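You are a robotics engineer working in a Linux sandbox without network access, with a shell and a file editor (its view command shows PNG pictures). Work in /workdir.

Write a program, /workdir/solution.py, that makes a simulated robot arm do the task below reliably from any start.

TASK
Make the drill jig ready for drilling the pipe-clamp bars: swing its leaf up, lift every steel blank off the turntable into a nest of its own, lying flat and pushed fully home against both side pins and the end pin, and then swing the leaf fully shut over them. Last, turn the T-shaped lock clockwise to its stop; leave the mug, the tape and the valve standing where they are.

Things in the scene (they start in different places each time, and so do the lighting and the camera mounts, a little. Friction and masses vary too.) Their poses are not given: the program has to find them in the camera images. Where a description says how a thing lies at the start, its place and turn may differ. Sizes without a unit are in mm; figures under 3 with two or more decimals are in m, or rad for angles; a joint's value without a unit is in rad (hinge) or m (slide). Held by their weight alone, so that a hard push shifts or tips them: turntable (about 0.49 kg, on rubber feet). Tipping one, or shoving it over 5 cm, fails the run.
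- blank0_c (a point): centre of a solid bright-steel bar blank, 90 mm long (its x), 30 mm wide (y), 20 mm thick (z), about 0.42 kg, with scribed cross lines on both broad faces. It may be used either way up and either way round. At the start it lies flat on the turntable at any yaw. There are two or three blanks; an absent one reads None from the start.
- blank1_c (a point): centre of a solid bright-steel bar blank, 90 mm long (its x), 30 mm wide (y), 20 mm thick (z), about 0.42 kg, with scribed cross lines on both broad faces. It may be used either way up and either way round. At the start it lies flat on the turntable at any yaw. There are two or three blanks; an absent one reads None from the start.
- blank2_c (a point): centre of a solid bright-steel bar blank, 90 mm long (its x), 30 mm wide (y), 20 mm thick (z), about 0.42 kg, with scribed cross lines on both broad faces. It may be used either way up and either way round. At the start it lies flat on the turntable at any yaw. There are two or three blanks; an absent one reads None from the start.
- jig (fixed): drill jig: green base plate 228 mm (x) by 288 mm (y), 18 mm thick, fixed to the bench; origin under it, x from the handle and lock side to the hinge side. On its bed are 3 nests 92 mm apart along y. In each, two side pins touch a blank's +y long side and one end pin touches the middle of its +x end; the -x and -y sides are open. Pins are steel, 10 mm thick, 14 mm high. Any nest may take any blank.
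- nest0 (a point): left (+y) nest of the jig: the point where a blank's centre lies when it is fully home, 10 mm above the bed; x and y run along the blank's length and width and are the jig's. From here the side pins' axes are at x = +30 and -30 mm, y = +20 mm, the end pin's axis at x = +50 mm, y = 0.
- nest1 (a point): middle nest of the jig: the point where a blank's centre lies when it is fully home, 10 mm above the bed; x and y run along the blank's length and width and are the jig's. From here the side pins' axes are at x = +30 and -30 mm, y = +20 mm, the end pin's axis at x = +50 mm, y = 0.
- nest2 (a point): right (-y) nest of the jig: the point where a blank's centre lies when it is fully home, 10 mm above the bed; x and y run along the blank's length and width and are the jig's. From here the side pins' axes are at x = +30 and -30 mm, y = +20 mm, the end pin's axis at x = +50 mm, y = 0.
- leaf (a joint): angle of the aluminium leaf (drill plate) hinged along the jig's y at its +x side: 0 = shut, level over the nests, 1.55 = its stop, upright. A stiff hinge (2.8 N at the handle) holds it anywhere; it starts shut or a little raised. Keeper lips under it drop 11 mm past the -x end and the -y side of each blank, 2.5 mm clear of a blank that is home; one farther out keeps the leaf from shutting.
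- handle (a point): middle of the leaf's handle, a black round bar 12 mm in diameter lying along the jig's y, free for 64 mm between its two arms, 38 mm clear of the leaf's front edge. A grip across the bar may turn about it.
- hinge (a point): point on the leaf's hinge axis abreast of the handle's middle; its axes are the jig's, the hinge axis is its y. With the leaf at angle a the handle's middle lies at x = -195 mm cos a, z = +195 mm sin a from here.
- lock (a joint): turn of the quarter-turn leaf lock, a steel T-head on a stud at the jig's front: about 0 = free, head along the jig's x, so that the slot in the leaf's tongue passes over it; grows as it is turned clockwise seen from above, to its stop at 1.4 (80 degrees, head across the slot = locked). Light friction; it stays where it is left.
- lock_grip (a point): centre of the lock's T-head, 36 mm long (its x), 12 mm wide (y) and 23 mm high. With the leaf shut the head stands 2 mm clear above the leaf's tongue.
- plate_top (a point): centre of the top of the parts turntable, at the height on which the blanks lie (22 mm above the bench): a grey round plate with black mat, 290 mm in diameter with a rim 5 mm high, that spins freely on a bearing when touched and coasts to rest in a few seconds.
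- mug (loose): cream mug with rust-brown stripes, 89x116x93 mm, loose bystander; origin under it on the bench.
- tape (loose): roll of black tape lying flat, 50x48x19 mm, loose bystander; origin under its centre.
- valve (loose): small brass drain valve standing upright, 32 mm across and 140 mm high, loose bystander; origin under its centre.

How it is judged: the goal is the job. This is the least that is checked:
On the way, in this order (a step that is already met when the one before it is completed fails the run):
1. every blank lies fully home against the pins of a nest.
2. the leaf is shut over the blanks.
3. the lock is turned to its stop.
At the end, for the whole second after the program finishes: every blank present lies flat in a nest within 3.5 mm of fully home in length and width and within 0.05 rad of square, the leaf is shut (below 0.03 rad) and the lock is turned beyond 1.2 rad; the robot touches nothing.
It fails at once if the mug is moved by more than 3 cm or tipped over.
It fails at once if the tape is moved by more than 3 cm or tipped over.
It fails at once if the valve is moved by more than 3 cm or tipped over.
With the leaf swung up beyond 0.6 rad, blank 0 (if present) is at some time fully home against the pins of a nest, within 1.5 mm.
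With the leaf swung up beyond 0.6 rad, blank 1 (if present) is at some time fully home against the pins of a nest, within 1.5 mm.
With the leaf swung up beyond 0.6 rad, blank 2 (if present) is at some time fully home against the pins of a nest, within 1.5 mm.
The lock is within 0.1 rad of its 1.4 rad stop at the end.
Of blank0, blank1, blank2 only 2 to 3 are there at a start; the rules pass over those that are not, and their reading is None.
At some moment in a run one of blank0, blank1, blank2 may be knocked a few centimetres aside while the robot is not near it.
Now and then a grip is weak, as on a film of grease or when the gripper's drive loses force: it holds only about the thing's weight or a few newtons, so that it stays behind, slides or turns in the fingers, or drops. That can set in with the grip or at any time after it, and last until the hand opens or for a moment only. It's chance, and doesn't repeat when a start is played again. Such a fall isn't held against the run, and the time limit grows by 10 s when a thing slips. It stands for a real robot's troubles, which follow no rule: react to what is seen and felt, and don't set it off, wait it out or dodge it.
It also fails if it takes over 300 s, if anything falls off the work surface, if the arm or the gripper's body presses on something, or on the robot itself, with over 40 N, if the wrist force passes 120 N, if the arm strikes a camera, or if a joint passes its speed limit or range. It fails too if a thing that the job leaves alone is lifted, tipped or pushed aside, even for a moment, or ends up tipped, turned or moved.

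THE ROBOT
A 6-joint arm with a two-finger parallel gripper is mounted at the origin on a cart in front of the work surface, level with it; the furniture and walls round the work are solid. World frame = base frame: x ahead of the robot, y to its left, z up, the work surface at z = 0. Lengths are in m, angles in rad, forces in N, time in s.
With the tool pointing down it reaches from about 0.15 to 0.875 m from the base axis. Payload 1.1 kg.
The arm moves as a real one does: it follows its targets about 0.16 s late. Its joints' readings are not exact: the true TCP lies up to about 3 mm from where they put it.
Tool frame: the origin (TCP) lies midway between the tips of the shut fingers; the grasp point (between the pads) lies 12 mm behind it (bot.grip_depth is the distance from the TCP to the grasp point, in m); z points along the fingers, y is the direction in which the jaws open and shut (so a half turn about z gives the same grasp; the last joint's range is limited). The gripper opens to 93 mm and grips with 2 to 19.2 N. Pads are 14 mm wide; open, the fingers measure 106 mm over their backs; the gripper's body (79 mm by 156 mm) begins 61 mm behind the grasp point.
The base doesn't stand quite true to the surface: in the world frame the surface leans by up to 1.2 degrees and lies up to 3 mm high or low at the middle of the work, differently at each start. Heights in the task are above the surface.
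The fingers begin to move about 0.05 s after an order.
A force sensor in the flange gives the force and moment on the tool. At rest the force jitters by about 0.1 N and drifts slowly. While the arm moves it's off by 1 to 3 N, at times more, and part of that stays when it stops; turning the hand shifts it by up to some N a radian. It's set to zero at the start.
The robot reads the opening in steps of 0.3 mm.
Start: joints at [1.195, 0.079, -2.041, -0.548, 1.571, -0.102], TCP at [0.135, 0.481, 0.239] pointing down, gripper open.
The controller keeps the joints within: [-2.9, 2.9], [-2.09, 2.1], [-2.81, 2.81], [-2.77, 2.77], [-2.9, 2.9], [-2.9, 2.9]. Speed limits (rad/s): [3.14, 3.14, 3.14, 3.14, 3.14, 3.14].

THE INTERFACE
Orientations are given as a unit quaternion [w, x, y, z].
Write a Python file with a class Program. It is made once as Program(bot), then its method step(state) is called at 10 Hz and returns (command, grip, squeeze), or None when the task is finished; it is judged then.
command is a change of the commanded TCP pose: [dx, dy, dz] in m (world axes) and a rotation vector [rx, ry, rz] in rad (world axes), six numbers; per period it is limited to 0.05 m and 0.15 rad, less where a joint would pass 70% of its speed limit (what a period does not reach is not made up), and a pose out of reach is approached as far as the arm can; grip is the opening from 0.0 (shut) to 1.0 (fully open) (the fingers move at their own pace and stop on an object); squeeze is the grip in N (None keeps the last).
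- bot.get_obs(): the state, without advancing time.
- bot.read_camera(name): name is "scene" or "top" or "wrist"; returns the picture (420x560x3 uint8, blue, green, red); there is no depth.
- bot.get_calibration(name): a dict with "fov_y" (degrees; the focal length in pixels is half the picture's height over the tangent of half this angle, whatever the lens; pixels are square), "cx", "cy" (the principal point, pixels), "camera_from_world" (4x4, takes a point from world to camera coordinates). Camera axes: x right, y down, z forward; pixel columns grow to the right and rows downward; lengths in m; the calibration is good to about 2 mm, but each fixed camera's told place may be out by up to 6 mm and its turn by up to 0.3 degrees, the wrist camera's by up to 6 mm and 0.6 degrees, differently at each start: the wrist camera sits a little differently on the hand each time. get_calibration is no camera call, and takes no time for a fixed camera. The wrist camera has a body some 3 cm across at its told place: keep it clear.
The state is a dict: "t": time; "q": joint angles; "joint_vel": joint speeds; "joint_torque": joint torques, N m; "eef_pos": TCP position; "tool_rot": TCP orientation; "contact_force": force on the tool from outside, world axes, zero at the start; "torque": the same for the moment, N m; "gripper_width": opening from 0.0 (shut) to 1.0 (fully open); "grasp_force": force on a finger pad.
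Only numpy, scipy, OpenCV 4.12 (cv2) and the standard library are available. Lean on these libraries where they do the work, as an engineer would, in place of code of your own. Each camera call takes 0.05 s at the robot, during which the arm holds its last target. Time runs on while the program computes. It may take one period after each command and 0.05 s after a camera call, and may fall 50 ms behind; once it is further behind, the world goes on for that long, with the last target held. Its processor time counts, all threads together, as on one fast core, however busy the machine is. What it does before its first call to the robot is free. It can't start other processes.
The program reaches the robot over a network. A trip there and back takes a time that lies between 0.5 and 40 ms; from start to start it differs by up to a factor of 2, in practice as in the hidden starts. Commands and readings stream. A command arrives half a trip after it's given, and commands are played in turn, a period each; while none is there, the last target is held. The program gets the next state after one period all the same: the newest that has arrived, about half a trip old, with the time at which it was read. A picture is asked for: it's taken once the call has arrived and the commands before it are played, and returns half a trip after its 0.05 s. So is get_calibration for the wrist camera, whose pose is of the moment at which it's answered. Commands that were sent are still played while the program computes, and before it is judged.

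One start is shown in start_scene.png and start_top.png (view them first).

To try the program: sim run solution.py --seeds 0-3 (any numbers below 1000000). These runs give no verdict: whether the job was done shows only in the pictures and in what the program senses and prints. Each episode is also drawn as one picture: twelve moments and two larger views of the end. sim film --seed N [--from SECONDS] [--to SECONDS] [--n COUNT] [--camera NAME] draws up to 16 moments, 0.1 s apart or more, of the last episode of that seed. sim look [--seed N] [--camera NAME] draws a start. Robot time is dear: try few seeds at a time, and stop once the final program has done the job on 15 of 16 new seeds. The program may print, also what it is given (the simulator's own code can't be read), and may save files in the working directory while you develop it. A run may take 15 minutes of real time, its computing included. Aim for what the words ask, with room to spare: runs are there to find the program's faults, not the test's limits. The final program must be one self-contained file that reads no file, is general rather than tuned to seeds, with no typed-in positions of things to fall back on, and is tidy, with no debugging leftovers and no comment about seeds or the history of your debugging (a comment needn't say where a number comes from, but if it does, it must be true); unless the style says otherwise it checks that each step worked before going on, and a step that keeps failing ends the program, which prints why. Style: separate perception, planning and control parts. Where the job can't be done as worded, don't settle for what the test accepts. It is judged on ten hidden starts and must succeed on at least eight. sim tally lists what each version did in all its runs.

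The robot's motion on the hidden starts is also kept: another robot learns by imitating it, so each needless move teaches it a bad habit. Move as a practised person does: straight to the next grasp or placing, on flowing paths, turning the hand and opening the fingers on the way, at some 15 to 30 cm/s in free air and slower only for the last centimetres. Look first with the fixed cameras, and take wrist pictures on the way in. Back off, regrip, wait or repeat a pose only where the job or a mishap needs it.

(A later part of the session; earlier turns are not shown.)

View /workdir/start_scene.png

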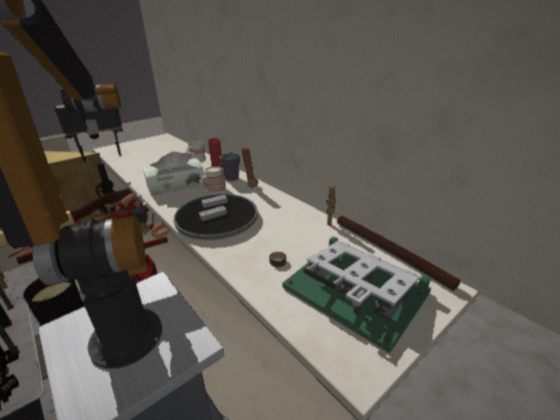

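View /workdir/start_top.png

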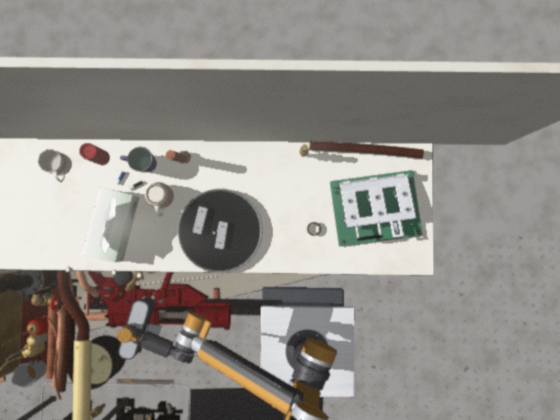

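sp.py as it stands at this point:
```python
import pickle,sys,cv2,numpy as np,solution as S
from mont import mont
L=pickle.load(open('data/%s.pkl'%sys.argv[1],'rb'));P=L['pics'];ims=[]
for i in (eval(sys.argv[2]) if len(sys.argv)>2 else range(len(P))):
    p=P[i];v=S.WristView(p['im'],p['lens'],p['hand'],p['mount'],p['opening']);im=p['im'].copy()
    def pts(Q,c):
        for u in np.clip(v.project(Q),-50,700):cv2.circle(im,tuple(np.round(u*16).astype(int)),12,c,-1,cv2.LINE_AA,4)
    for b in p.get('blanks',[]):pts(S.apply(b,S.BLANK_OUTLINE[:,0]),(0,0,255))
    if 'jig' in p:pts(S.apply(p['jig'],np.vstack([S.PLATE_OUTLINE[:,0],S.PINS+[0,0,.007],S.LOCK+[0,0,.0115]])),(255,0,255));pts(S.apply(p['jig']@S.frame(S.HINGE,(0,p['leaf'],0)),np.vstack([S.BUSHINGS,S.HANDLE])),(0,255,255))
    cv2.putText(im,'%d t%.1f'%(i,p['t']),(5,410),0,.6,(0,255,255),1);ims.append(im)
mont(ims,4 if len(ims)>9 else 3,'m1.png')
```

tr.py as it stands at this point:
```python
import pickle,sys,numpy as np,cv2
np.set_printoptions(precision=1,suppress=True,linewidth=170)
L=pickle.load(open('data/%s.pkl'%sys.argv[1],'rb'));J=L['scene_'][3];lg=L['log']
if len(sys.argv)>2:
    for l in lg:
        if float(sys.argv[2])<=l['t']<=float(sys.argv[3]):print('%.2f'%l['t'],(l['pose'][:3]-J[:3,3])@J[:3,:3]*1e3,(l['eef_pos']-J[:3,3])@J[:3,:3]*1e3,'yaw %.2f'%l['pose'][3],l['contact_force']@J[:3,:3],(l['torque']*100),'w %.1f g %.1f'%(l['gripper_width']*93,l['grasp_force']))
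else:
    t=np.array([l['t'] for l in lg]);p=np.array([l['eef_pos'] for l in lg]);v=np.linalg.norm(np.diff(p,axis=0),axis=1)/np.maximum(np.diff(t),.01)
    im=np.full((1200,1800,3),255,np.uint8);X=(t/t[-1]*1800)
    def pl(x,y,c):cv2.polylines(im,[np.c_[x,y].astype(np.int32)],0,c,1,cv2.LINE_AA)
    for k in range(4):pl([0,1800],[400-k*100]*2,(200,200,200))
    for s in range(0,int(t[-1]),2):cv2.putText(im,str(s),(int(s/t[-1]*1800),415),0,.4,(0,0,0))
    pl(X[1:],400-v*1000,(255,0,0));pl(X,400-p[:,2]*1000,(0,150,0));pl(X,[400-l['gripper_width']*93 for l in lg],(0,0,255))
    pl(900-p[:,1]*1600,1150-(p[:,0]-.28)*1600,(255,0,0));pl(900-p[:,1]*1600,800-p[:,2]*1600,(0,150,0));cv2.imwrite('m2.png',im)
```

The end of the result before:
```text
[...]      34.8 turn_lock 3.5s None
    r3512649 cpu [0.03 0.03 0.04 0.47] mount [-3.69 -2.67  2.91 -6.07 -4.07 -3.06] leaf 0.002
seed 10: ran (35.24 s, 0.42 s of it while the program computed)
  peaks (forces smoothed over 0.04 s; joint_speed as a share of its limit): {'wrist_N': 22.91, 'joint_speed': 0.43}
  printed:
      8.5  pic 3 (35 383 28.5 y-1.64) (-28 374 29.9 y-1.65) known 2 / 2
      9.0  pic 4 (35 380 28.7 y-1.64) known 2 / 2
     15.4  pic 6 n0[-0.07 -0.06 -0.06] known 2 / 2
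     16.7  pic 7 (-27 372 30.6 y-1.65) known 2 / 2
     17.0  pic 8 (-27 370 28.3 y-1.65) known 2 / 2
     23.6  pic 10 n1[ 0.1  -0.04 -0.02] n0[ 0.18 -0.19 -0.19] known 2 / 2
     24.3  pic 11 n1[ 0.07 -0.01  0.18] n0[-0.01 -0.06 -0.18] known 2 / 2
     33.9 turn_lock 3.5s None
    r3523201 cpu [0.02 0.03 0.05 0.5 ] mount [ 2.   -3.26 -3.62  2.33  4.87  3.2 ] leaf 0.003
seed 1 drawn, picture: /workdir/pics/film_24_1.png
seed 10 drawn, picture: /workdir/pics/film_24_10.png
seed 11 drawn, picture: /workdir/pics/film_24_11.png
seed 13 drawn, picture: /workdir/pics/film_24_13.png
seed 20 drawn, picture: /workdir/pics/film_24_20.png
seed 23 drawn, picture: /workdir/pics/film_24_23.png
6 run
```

```bash
cd /workdir; python3 sp.py r3488208 "[7,8,9]"; cp m1.png a1.png; python3 sp.py r3479123 "[7,8,9,10,11,12]"; cp m1.png a2.png;python3 sp.py r3482906 "[7,8,12]"; python3 -c "
import cv2,numpy as np
cv2.imwrite('m1.png',np.vstack([cv2.imread(f) for f in('a1.png','a2.png','m1.png')]))"; python3 tr.py r3512649 11.3 14.3; python3 tr.py r3482906 13.6 16.2;python3 tr.py r3462947 19.4 22
```

View /workdir/m1.png

```text
11.33 [ -0.7 -95.4  39.6] [ -5.3 -95.3  63.9] yaw -0.10 [ 3.1  4.4 -3.8] [  7.5  24.  -10.5] w 29.8 g 19.2
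11.43 [ -0.6 -95.5  34.3] [ -4.2 -95.2  53.7] yaw -0.10 [ 3.6  4.1 -4.9] [  4.9  30.2 -11.4] w 29.8 g 19.2
11.53 [ -0.5 -95.6  30.2] [ -2.6 -94.9  45.3] yaw -0.10 [ 2.8  4.2 -5. ] [  4.8  27.3 -10.9] w 29.8 g 19.2
11.63 [ -0.5 -95.6  28.4] [ -1.4 -94.7  39. ] yaw -0.10 [ 2.7  3.8 -5.5] [  4.5  27.5 -11.9] w 29.8 g 19.2
11.73 [  1.5 -93.6  27.4] [ -0.9 -94.6  34.1] yaw -0.10 [ 2.7  4.8 -5.4] [  6.8  28.4 -11.6] w 29.8 g 19.2
11.83 [  2.5 -91.6  27.3] [ -0.7 -94.8  30.9] yaw -0.10 [ 2.7  3.9 -5.4] [  2.5  31.3 -11.2] w 29.8 g 19.2
11.93 [  2.5 -90.6  27.2] [  0.7 -94.5  29.3] yaw -0.10 [ 3.4  4.3 -5.2] [  4.3  29.7 -11.9] w 29.8 g 19.2
12.03 [  2.5 -89.6  27. ] [  2.5 -93.1  29. ] yaw -0.10 [ 3.4  4.2 -5.7] [  4.1  25.1 -11.8] w 29.8 g 19.2
12.13 [  2.5 -89.   26.9] [  3.1 -92.   28.6] yaw -0.10 [ 2.7  1.5 -4.9] [-41.3  32.2 -25.3] w 29.8 g 19.2
12.23 [  4.3 -88.8  26.8] [  3.2 -91.9  28.2] yaw -0.10 [ 2.5 -1.9 -3.7] [-102.4   37.5  -36.8] w 29.8 g 19.2
12.33 [  4.7 -88.6  26.8] [  3.3 -91.9  28. ] yaw -0.10 [ 0.5 -4.  -1.8] [-132.5   63.7  -42.2] w 29.8 g 19.2
12.43 [  5.2 -88.5  26.8] [  4.1 -91.9  28. ] yaw -0.10 [ 0.2 -4.9 -1.1] [-153.2   66.7  -46.6] w 29.8 g 19.2
12.53 [  5.6 -88.4  26.9] [  4.6 -91.9  27.9] yaw -0.10 [-4.  -6.7  2.3] [-173.3  121.6  -60.5] w 29.8 g 19.2
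12.63 [  6.  -88.4  27. ] [  5.  -91.9  27.9] yaw -0.10 [-3.8 -7.4  2.2] [-183.1  121.1  -61.9] w 29.8 g 19.2
12.73 [  6.5 -88.4  27. ] [  5.4 -91.9  27.9] yaw -0.10 [-3.9 -7.8  2.3] [-194.5  123.5  -65.5] w 29.8 g 19.2
12.83 [  6.9 -88.4  27.1] [  5.8 -91.9  27.9] yaw -0.10 [-3.8 -8.6  2.2] [-202.3  122.4  -65.5] w 29.8 g 19.2
12.93 [  7.4 -88.4  27.2] [  6.2 -91.9  27.9] yaw -0.10 [-3.8 -8.8  3. ] [-208.8  125.1  -67.4] w 29.8 g 19.2
13.03 [  7.9 -88.4  27.3] [  6.5 -91.9  27.9] yaw -0.10 [-4.  -9.4  3.1] [-216.4  126.9  -70. ] w 29.8 g 19.2
13.13 [  8.3 -88.4  27.5] [  6.9 -91.9  28. ] yaw -0.10 [-4.  -9.2  2.8] [-210.2  129.2  -67.9] w 29.8 g 19.2
13.23 [  8.8 -88.4  27.5] [  7.3 -91.9  28. ] yaw -0.10 [-3.8 -9.1  2.3] [-206.   129.9  -67.2] w 29.8 g 19.2
13.33 [  9.3 -88.4  27.6] [  7.7 -91.9  28. ] yaw -0.10 [-4.1 -9.   2. ] [-204.4  129.2  -66. ] w 29.8 g 19.2
13.43 [  9.7 -88.4  27.6] [  8.1 -91.8  28.1] yaw -0.10 [-3.9 -8.9  1.7] [-202.2  129.7  -66.9] w 29.8 g 19.2
13.53 [ 10.  -88.4  27.7] [  8.5 -91.9  28.1] yaw -0.10 [-3.5 -8.5  1.7] [-201.3  130.1  -66.4] w 29.8 g 19.2
13.63 [ 10.  -88.4  27.7] [  9.  -91.8  28.1] yaw -0.10 [-3.9 -8.8  1.5] [-199.7  130.5  -66.3] w 29.8 g 19.2
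13.73 [ 10.  -88.4  27.7] [  9.3 -91.9  28.2] yaw -0.10 [-4.  -8.2  1.9] [-198.3  130.9  -66.1] w 29.8 g 19.2
13.83 [ 10.  -88.4  27.8] [  9.5 -91.8  28.2] yaw -0.10 [-3.9 -8.5  1.9] [-200.1  134.4  -67.1] w 29.8 g 19.2
13.93 [ 10.  -88.4  27.8] [  9.5 -91.8  28.2] yaw -0.10 [-3.9 -8.6  1.8] [-200.3  131.6  -66.9] w 29.8 g 19.2
14.03 [ 10.  -88.4  27.9] [  9.5 -91.8  28.2] yaw -0.10 [-4.2 -8.4  2. ] [-200.7  131.3  -66.5] w 29.8 g 19.2
14.13 [ 10.  -88.4  27.9] [  9.5 -91.8  28.2] yaw -0.10 [-4.1 -8.4  1.7] [-200.7  131.9  -65.9] w 29.8 g 19.2
14.23 [ 10.  -88.4  27.9] [  9.5 -91.8  28.2] yaw -0.10 [-4.  -8.1  2.3] [-200.7  129.1  -66.2] w 29.8 g 19.2
13.73 [ -1.7 -94.3  44.7] [ -3.9 -90.6  69.4] yaw -0.16 [ -3.2 -10.3  -4.9] [10.3 33.4  9. ] w 29.8 g 19.2
13.83 [ -0.9 -94.2  38.1] [ -2.6 -92.2  61.9] yaw -0.16 [-2.8 -9.8 -3.1] [ 9.2 23.   9.9] w 29.8 g 19.2
13.93 [ -1.  -94.2  33. ] [ -1.9 -92.7  52.4] yaw -0.16 [ -3.5 -10.8  -3.3] [12.8 26.1 11.6] w 29.8 g 19.2
14.03 [ -1.  -94.2  29.2] [ -1.5 -93.1  43.9] yaw -0.16 [ -3.3 -10.4  -3.2] [12.8 27.3 10.7] w 29.8 g 19.2
14.13 [ -1.1 -94.2  28.1] [ -1.2 -93.4  37.6] yaw -0.16 [-3.4 -9.9 -3.5] [11.5 26.8  9.4] w 29.8 g 19.2
14.23 [  0.9 -92.2  27.1] [ -1.  -93.6  33. ] yaw -0.16 [ -3.4 -10.6  -3.3] [10.6 27.1 10.6] w 29.8 g 19.2
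14.33 [  1.9 -90.2  27. ] [ -1.1 -93.6  30.2] yaw -0.16 [ -3.4 -10.3  -3.8] [13.  28.  10.6] w 29.8 g 19.2
14.43 [  2.  -89.2  26.9] [ -0.2 -93.2  29.1] yaw -0.16 [ -3.1 -10.6  -3.4] [ 9.9 27.6  9.8] w 29.8 g 19.2
14.53 [  2.  -88.5  26.7] [  1.1 -91.7  28.5] yaw -0.16 [ -3.4 -12.3  -3.5] [-17.5  36.8   2. ] w 29.8 g 19.2
14.63 [  3.7 -88.2  26.6] [  1.6 -91.6  28.6] yaw -0.16 [ -4.4 -15.7  -3.4] [-82.7  60.9  -8.6] w 29.8 g 19.2
14.73 [  4.2 -88.   26.5] [  1.8 -91.6  28.8] yaw -0.16 [ -4.7 -16.9  -3.9] [-106.8   68.9  -10.6] w 29.8 g 19.2
14.83 [  4.6 -87.9  26.4] [  2.5 -91.6  28.8] yaw -0.16 [ -4.6 -18.1  -3.2] [-119.    75.   -11.9] w 29.8 g 19.2
14.93 [  5.1 -87.9  26.2] [  3.4 -91.5  28.9] yaw -0.16 [ -4.5 -18.3  -3.2] [-125.4   75.7  -12.9] w 29.8 g 19.2
15.03 [  5.4 -87.6  26.2] [  3.6 -91.6  28.7] yaw -0.16 [ -8.  -17.9  -1.1] [-104.8  120.6   -9.9] w 29.8 g 19.2
15.13 [  5.7 -87.1  26.2] [  3.6 -91.6  28.4] yaw -0.16 [-10.1 -17.4   0.4] [-93.6 146.6  -6. ] w 29.8 g 19.2
15.23 [  5.9 -86.5  26.2] [  3.6 -91.6  28.3] yaw -0.16 [-11.6 -17.3   1.5] [-88.1 169.1  -4.5] w 29.8 g 19.2
15.33 [  6.  -85.9  26.2] [  3.6 -91.6  28.3] yaw -0.16 [-12.8 -17.6   2.6] [-92.5 185.6  -3.6] w 29.8 g 19.2
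15.43 [  6.2 -85.3  26.3] [  3.6 -91.5  28.3] yaw -0.16 [-13.9 -18.9   3.3] [-105.2  197.2   -4.9] w 29.8 g 19.2
15.53 [  6.4 -84.9  26.3] [  3.6 -91.5  28.3] yaw -0.16 [-13.5 -19.6   3.2] [-125.7  200.3  -12.5] w 29.8 g 19.2
15.63 [  6.6 -84.7  26.3] [  3.6 -91.5  28.3] yaw -0.16 [-14.2 -20.7   2.9] [-141.4  206.8  -17.8] w 29.8 g 19.2
15.73 [  6.8 -84.7  26.3] [  3.7 -91.5  28.3] yaw -0.16 [-14.7 -21.7   2.8] [-152.9  214.9  -23. ] w 29.8 g 19.2
15.83 [  7.  -84.7  26.3] [  3.7 -91.5  28.3] yaw -0.16 [-15.2 -22.    3.2] [-157.9  224.1  -22.1] w 29.8 g 19.3
15.93 [  7.1 -84.7  26.4] [  3.7 -91.5  28.3] yaw -0.16 [-15.9 -21.9   3. ] [-154.9  232.7  -25.7] w 29.8 g 19.2
16.03 [  7.1 -84.7  26.4] [  3.7 -91.5  28.3] yaw -0.16 [-16.4 -21.8   3.2] [-148.5  244.4  -24. ] w 29.8 g 19.3
16.13 [  7.1 -84.7  26.4] [  4.8 -89.9  28.5] yaw -0.16 [ -7.5 -14.6   0.2] [-43.   91.4 -14.5] w 33.0 g 2.1
19.49 [ 1.6  0.7 26. ] [-1.1 -2.9 28.9] yaw 0.17 [-8.7  0.2 -5.4] [-8.  32.4 -3.3] w 29.8 g 19.2
19.59 [ 1.6  1.7 25.8] [-0.1 -1.9 27.6] yaw 0.17 [-9.   0.2 -5.8] [-7.9 31.5 -3.3] w 29.8 g 19.2
19.69 [ 1.6  2.6 25.8] [ 1.5 -0.  27.4] yaw 0.17 [-9.4  0.4 -5. ] [-5.7 29.8 -3.5] w 29.8 g 19.2
19.79 [ 3.4  3.  25.7] [ 2.   0.1 26.9] yaw 0.17 [-9.3 -4.8 -5. ] [-93.4  22.1 -14.7] w 29.8 g 19.2
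19.89 [ 3.8  3.1 25.6] [ 2.2  0.1 26.6] yaw 0.17 [-9.9 -6.9 -4.7] [-137.3   20.7  -17.9] w 29.8 g 19.2
19.99 [ 4.3  3.1 25.6] [ 2.9  0.1 26.4] yaw 0.17 [-11.2  -8.6  -3.3] [-161.2   33.8  -19.9] w 29.8 g 19.2
20.09 [ 4.6  3.5 25.9] [ 3.   0.1 26.3] yaw 0.17 [-19.4 -10.    5. ] [-202.5  137.   -25.2] w 29.8 g 19.2
20.19 [ 4.9  4.1 26.4] [ 3.1  0.1 26.3] yaw 0.17 [-23.3 -10.6   8.5] [-219.   180.   -36.8] w 29.8 g 19.2
20.29 [ 5.1  4.8 27.1] [ 3.2  0.1 26.2] yaw 0.17 [-25.4 -11.5  10.9] [-238.4  203.2  -51.2] w 29.8 g 19.2
20.39 [ 5.3  5.5 27.9] [ 3.2  0.1 26.2] yaw 0.17 [-26.4 -12.8  13.4] [-260.2  210.   -67. ] w 29.8 g 19.2
20.49 [ 5.6  5.9 28.5] [ 3.2  0.1 26.2] yaw 0.17 [-25.6 -14.   11.3] [-278.4  202.6  -69. ] w 29.8 g 19.2
20.59 [ 5.9  6.  29. ] [ 3.2  0.1 26.2] yaw 0.17 [-23.7 -15.2   8.3] [-289.6  178.7  -67.7] w 29.8 g 19.2
20.69 [ 6.2  6.  29.3] [ 3.2  0.2 26.3] yaw 0.17 [-22.2 -15.8   5.3] [-296.5  160.2  -65.7] w 29.8 g 19.2
20.79 [ 6.5  6.  29.5] [ 3.2  0.2 26.3] yaw 0.17 [-21.5 -15.4   3.8] [-297.   155.5  -64.4] w 29.8 g 19.2
20.89 [ 6.8  6.  29.7] [ 3.2  0.2 26.3] yaw 0.17 [-21.7 -15.6   2.6] [-297.9  159.9  -63.8] w 29.8 g 19.2
20.99 [ 7.   6.  29.8] [ 3.2  0.2 26.3] yaw 0.17 [-22.1 -15.7   2.5] [-301.9  169.7  -64.4] w 29.8 g 19.2
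21.09 [ 7.3  6.  30. ] [ 3.2  0.2 26.3] yaw 0.17 [-23.  -15.9   3.1] [-306.2  182.2  -65.8] w 29.8 g 19.2
21.19 [ 7.5  6.  30.2] [ 3.2  0.2 26.3] yaw 0.17 [-23.8 -16.    3.6] [-311.1  193.2  -65.8] w 29.8 g 19.2
21.29 [ 7.7  6.  30.4] [ 3.2  0.2 26.3] yaw 0.17 [-24.1 -16.2   3.7] [-314.6  200.7  -69.4] w 29.8 g 19.2
21.39 [ 7.8  6.  30.6] [ 3.2  0.2 26.3] yaw 0.17 [-24.7 -16.3   3.3] [-316.7  204.4  -69.4] w 29.8 g 19.2
21.49 [ 8.   6.  30.7] [ 3.2  0.2 26.3] yaw 0.17 [-24.8 -16.1   2.8] [-317.6  207.4  -68.8] w 29.8 g 19.2
21.59 [ 8.1  6.  30.9] [ 3.2  0.2 26.3] yaw 0.17 [-24.4 -16.1   2.5] [-318.2  209.1  -70.2] w 29.8 g 19.2
21.69 [ 8.2  6.  31. ] [ 3.2  0.2 26.3] yaw 0.17 [-24.6 -15.8   2.2] [-319.2  210.   -70. ] w 29.8 g 19.2
21.79 [ 8.2  6.  31. ] [ 3.2  0.2 26.3] yaw 0.17 [-24.5 -15.9   1.8] [-320.5  213.3  -71. ] w 29.8 g 19.2
21.89 [ 8.2  6.  31. ] [ 3.7  1.8 26.8] yaw 0.17 [-16.1  -5.8  -3.7] [-114.8   98.3  -35. ] w 33.3 g 3.0
21.99 [ 7.4  6.  34.4] [ 9.4  6.5 31.6] yaw 0.17 [-8.6  0.7 -1.3] [-0.8 11.9 -2.4] w 49.0 g 0.0
```

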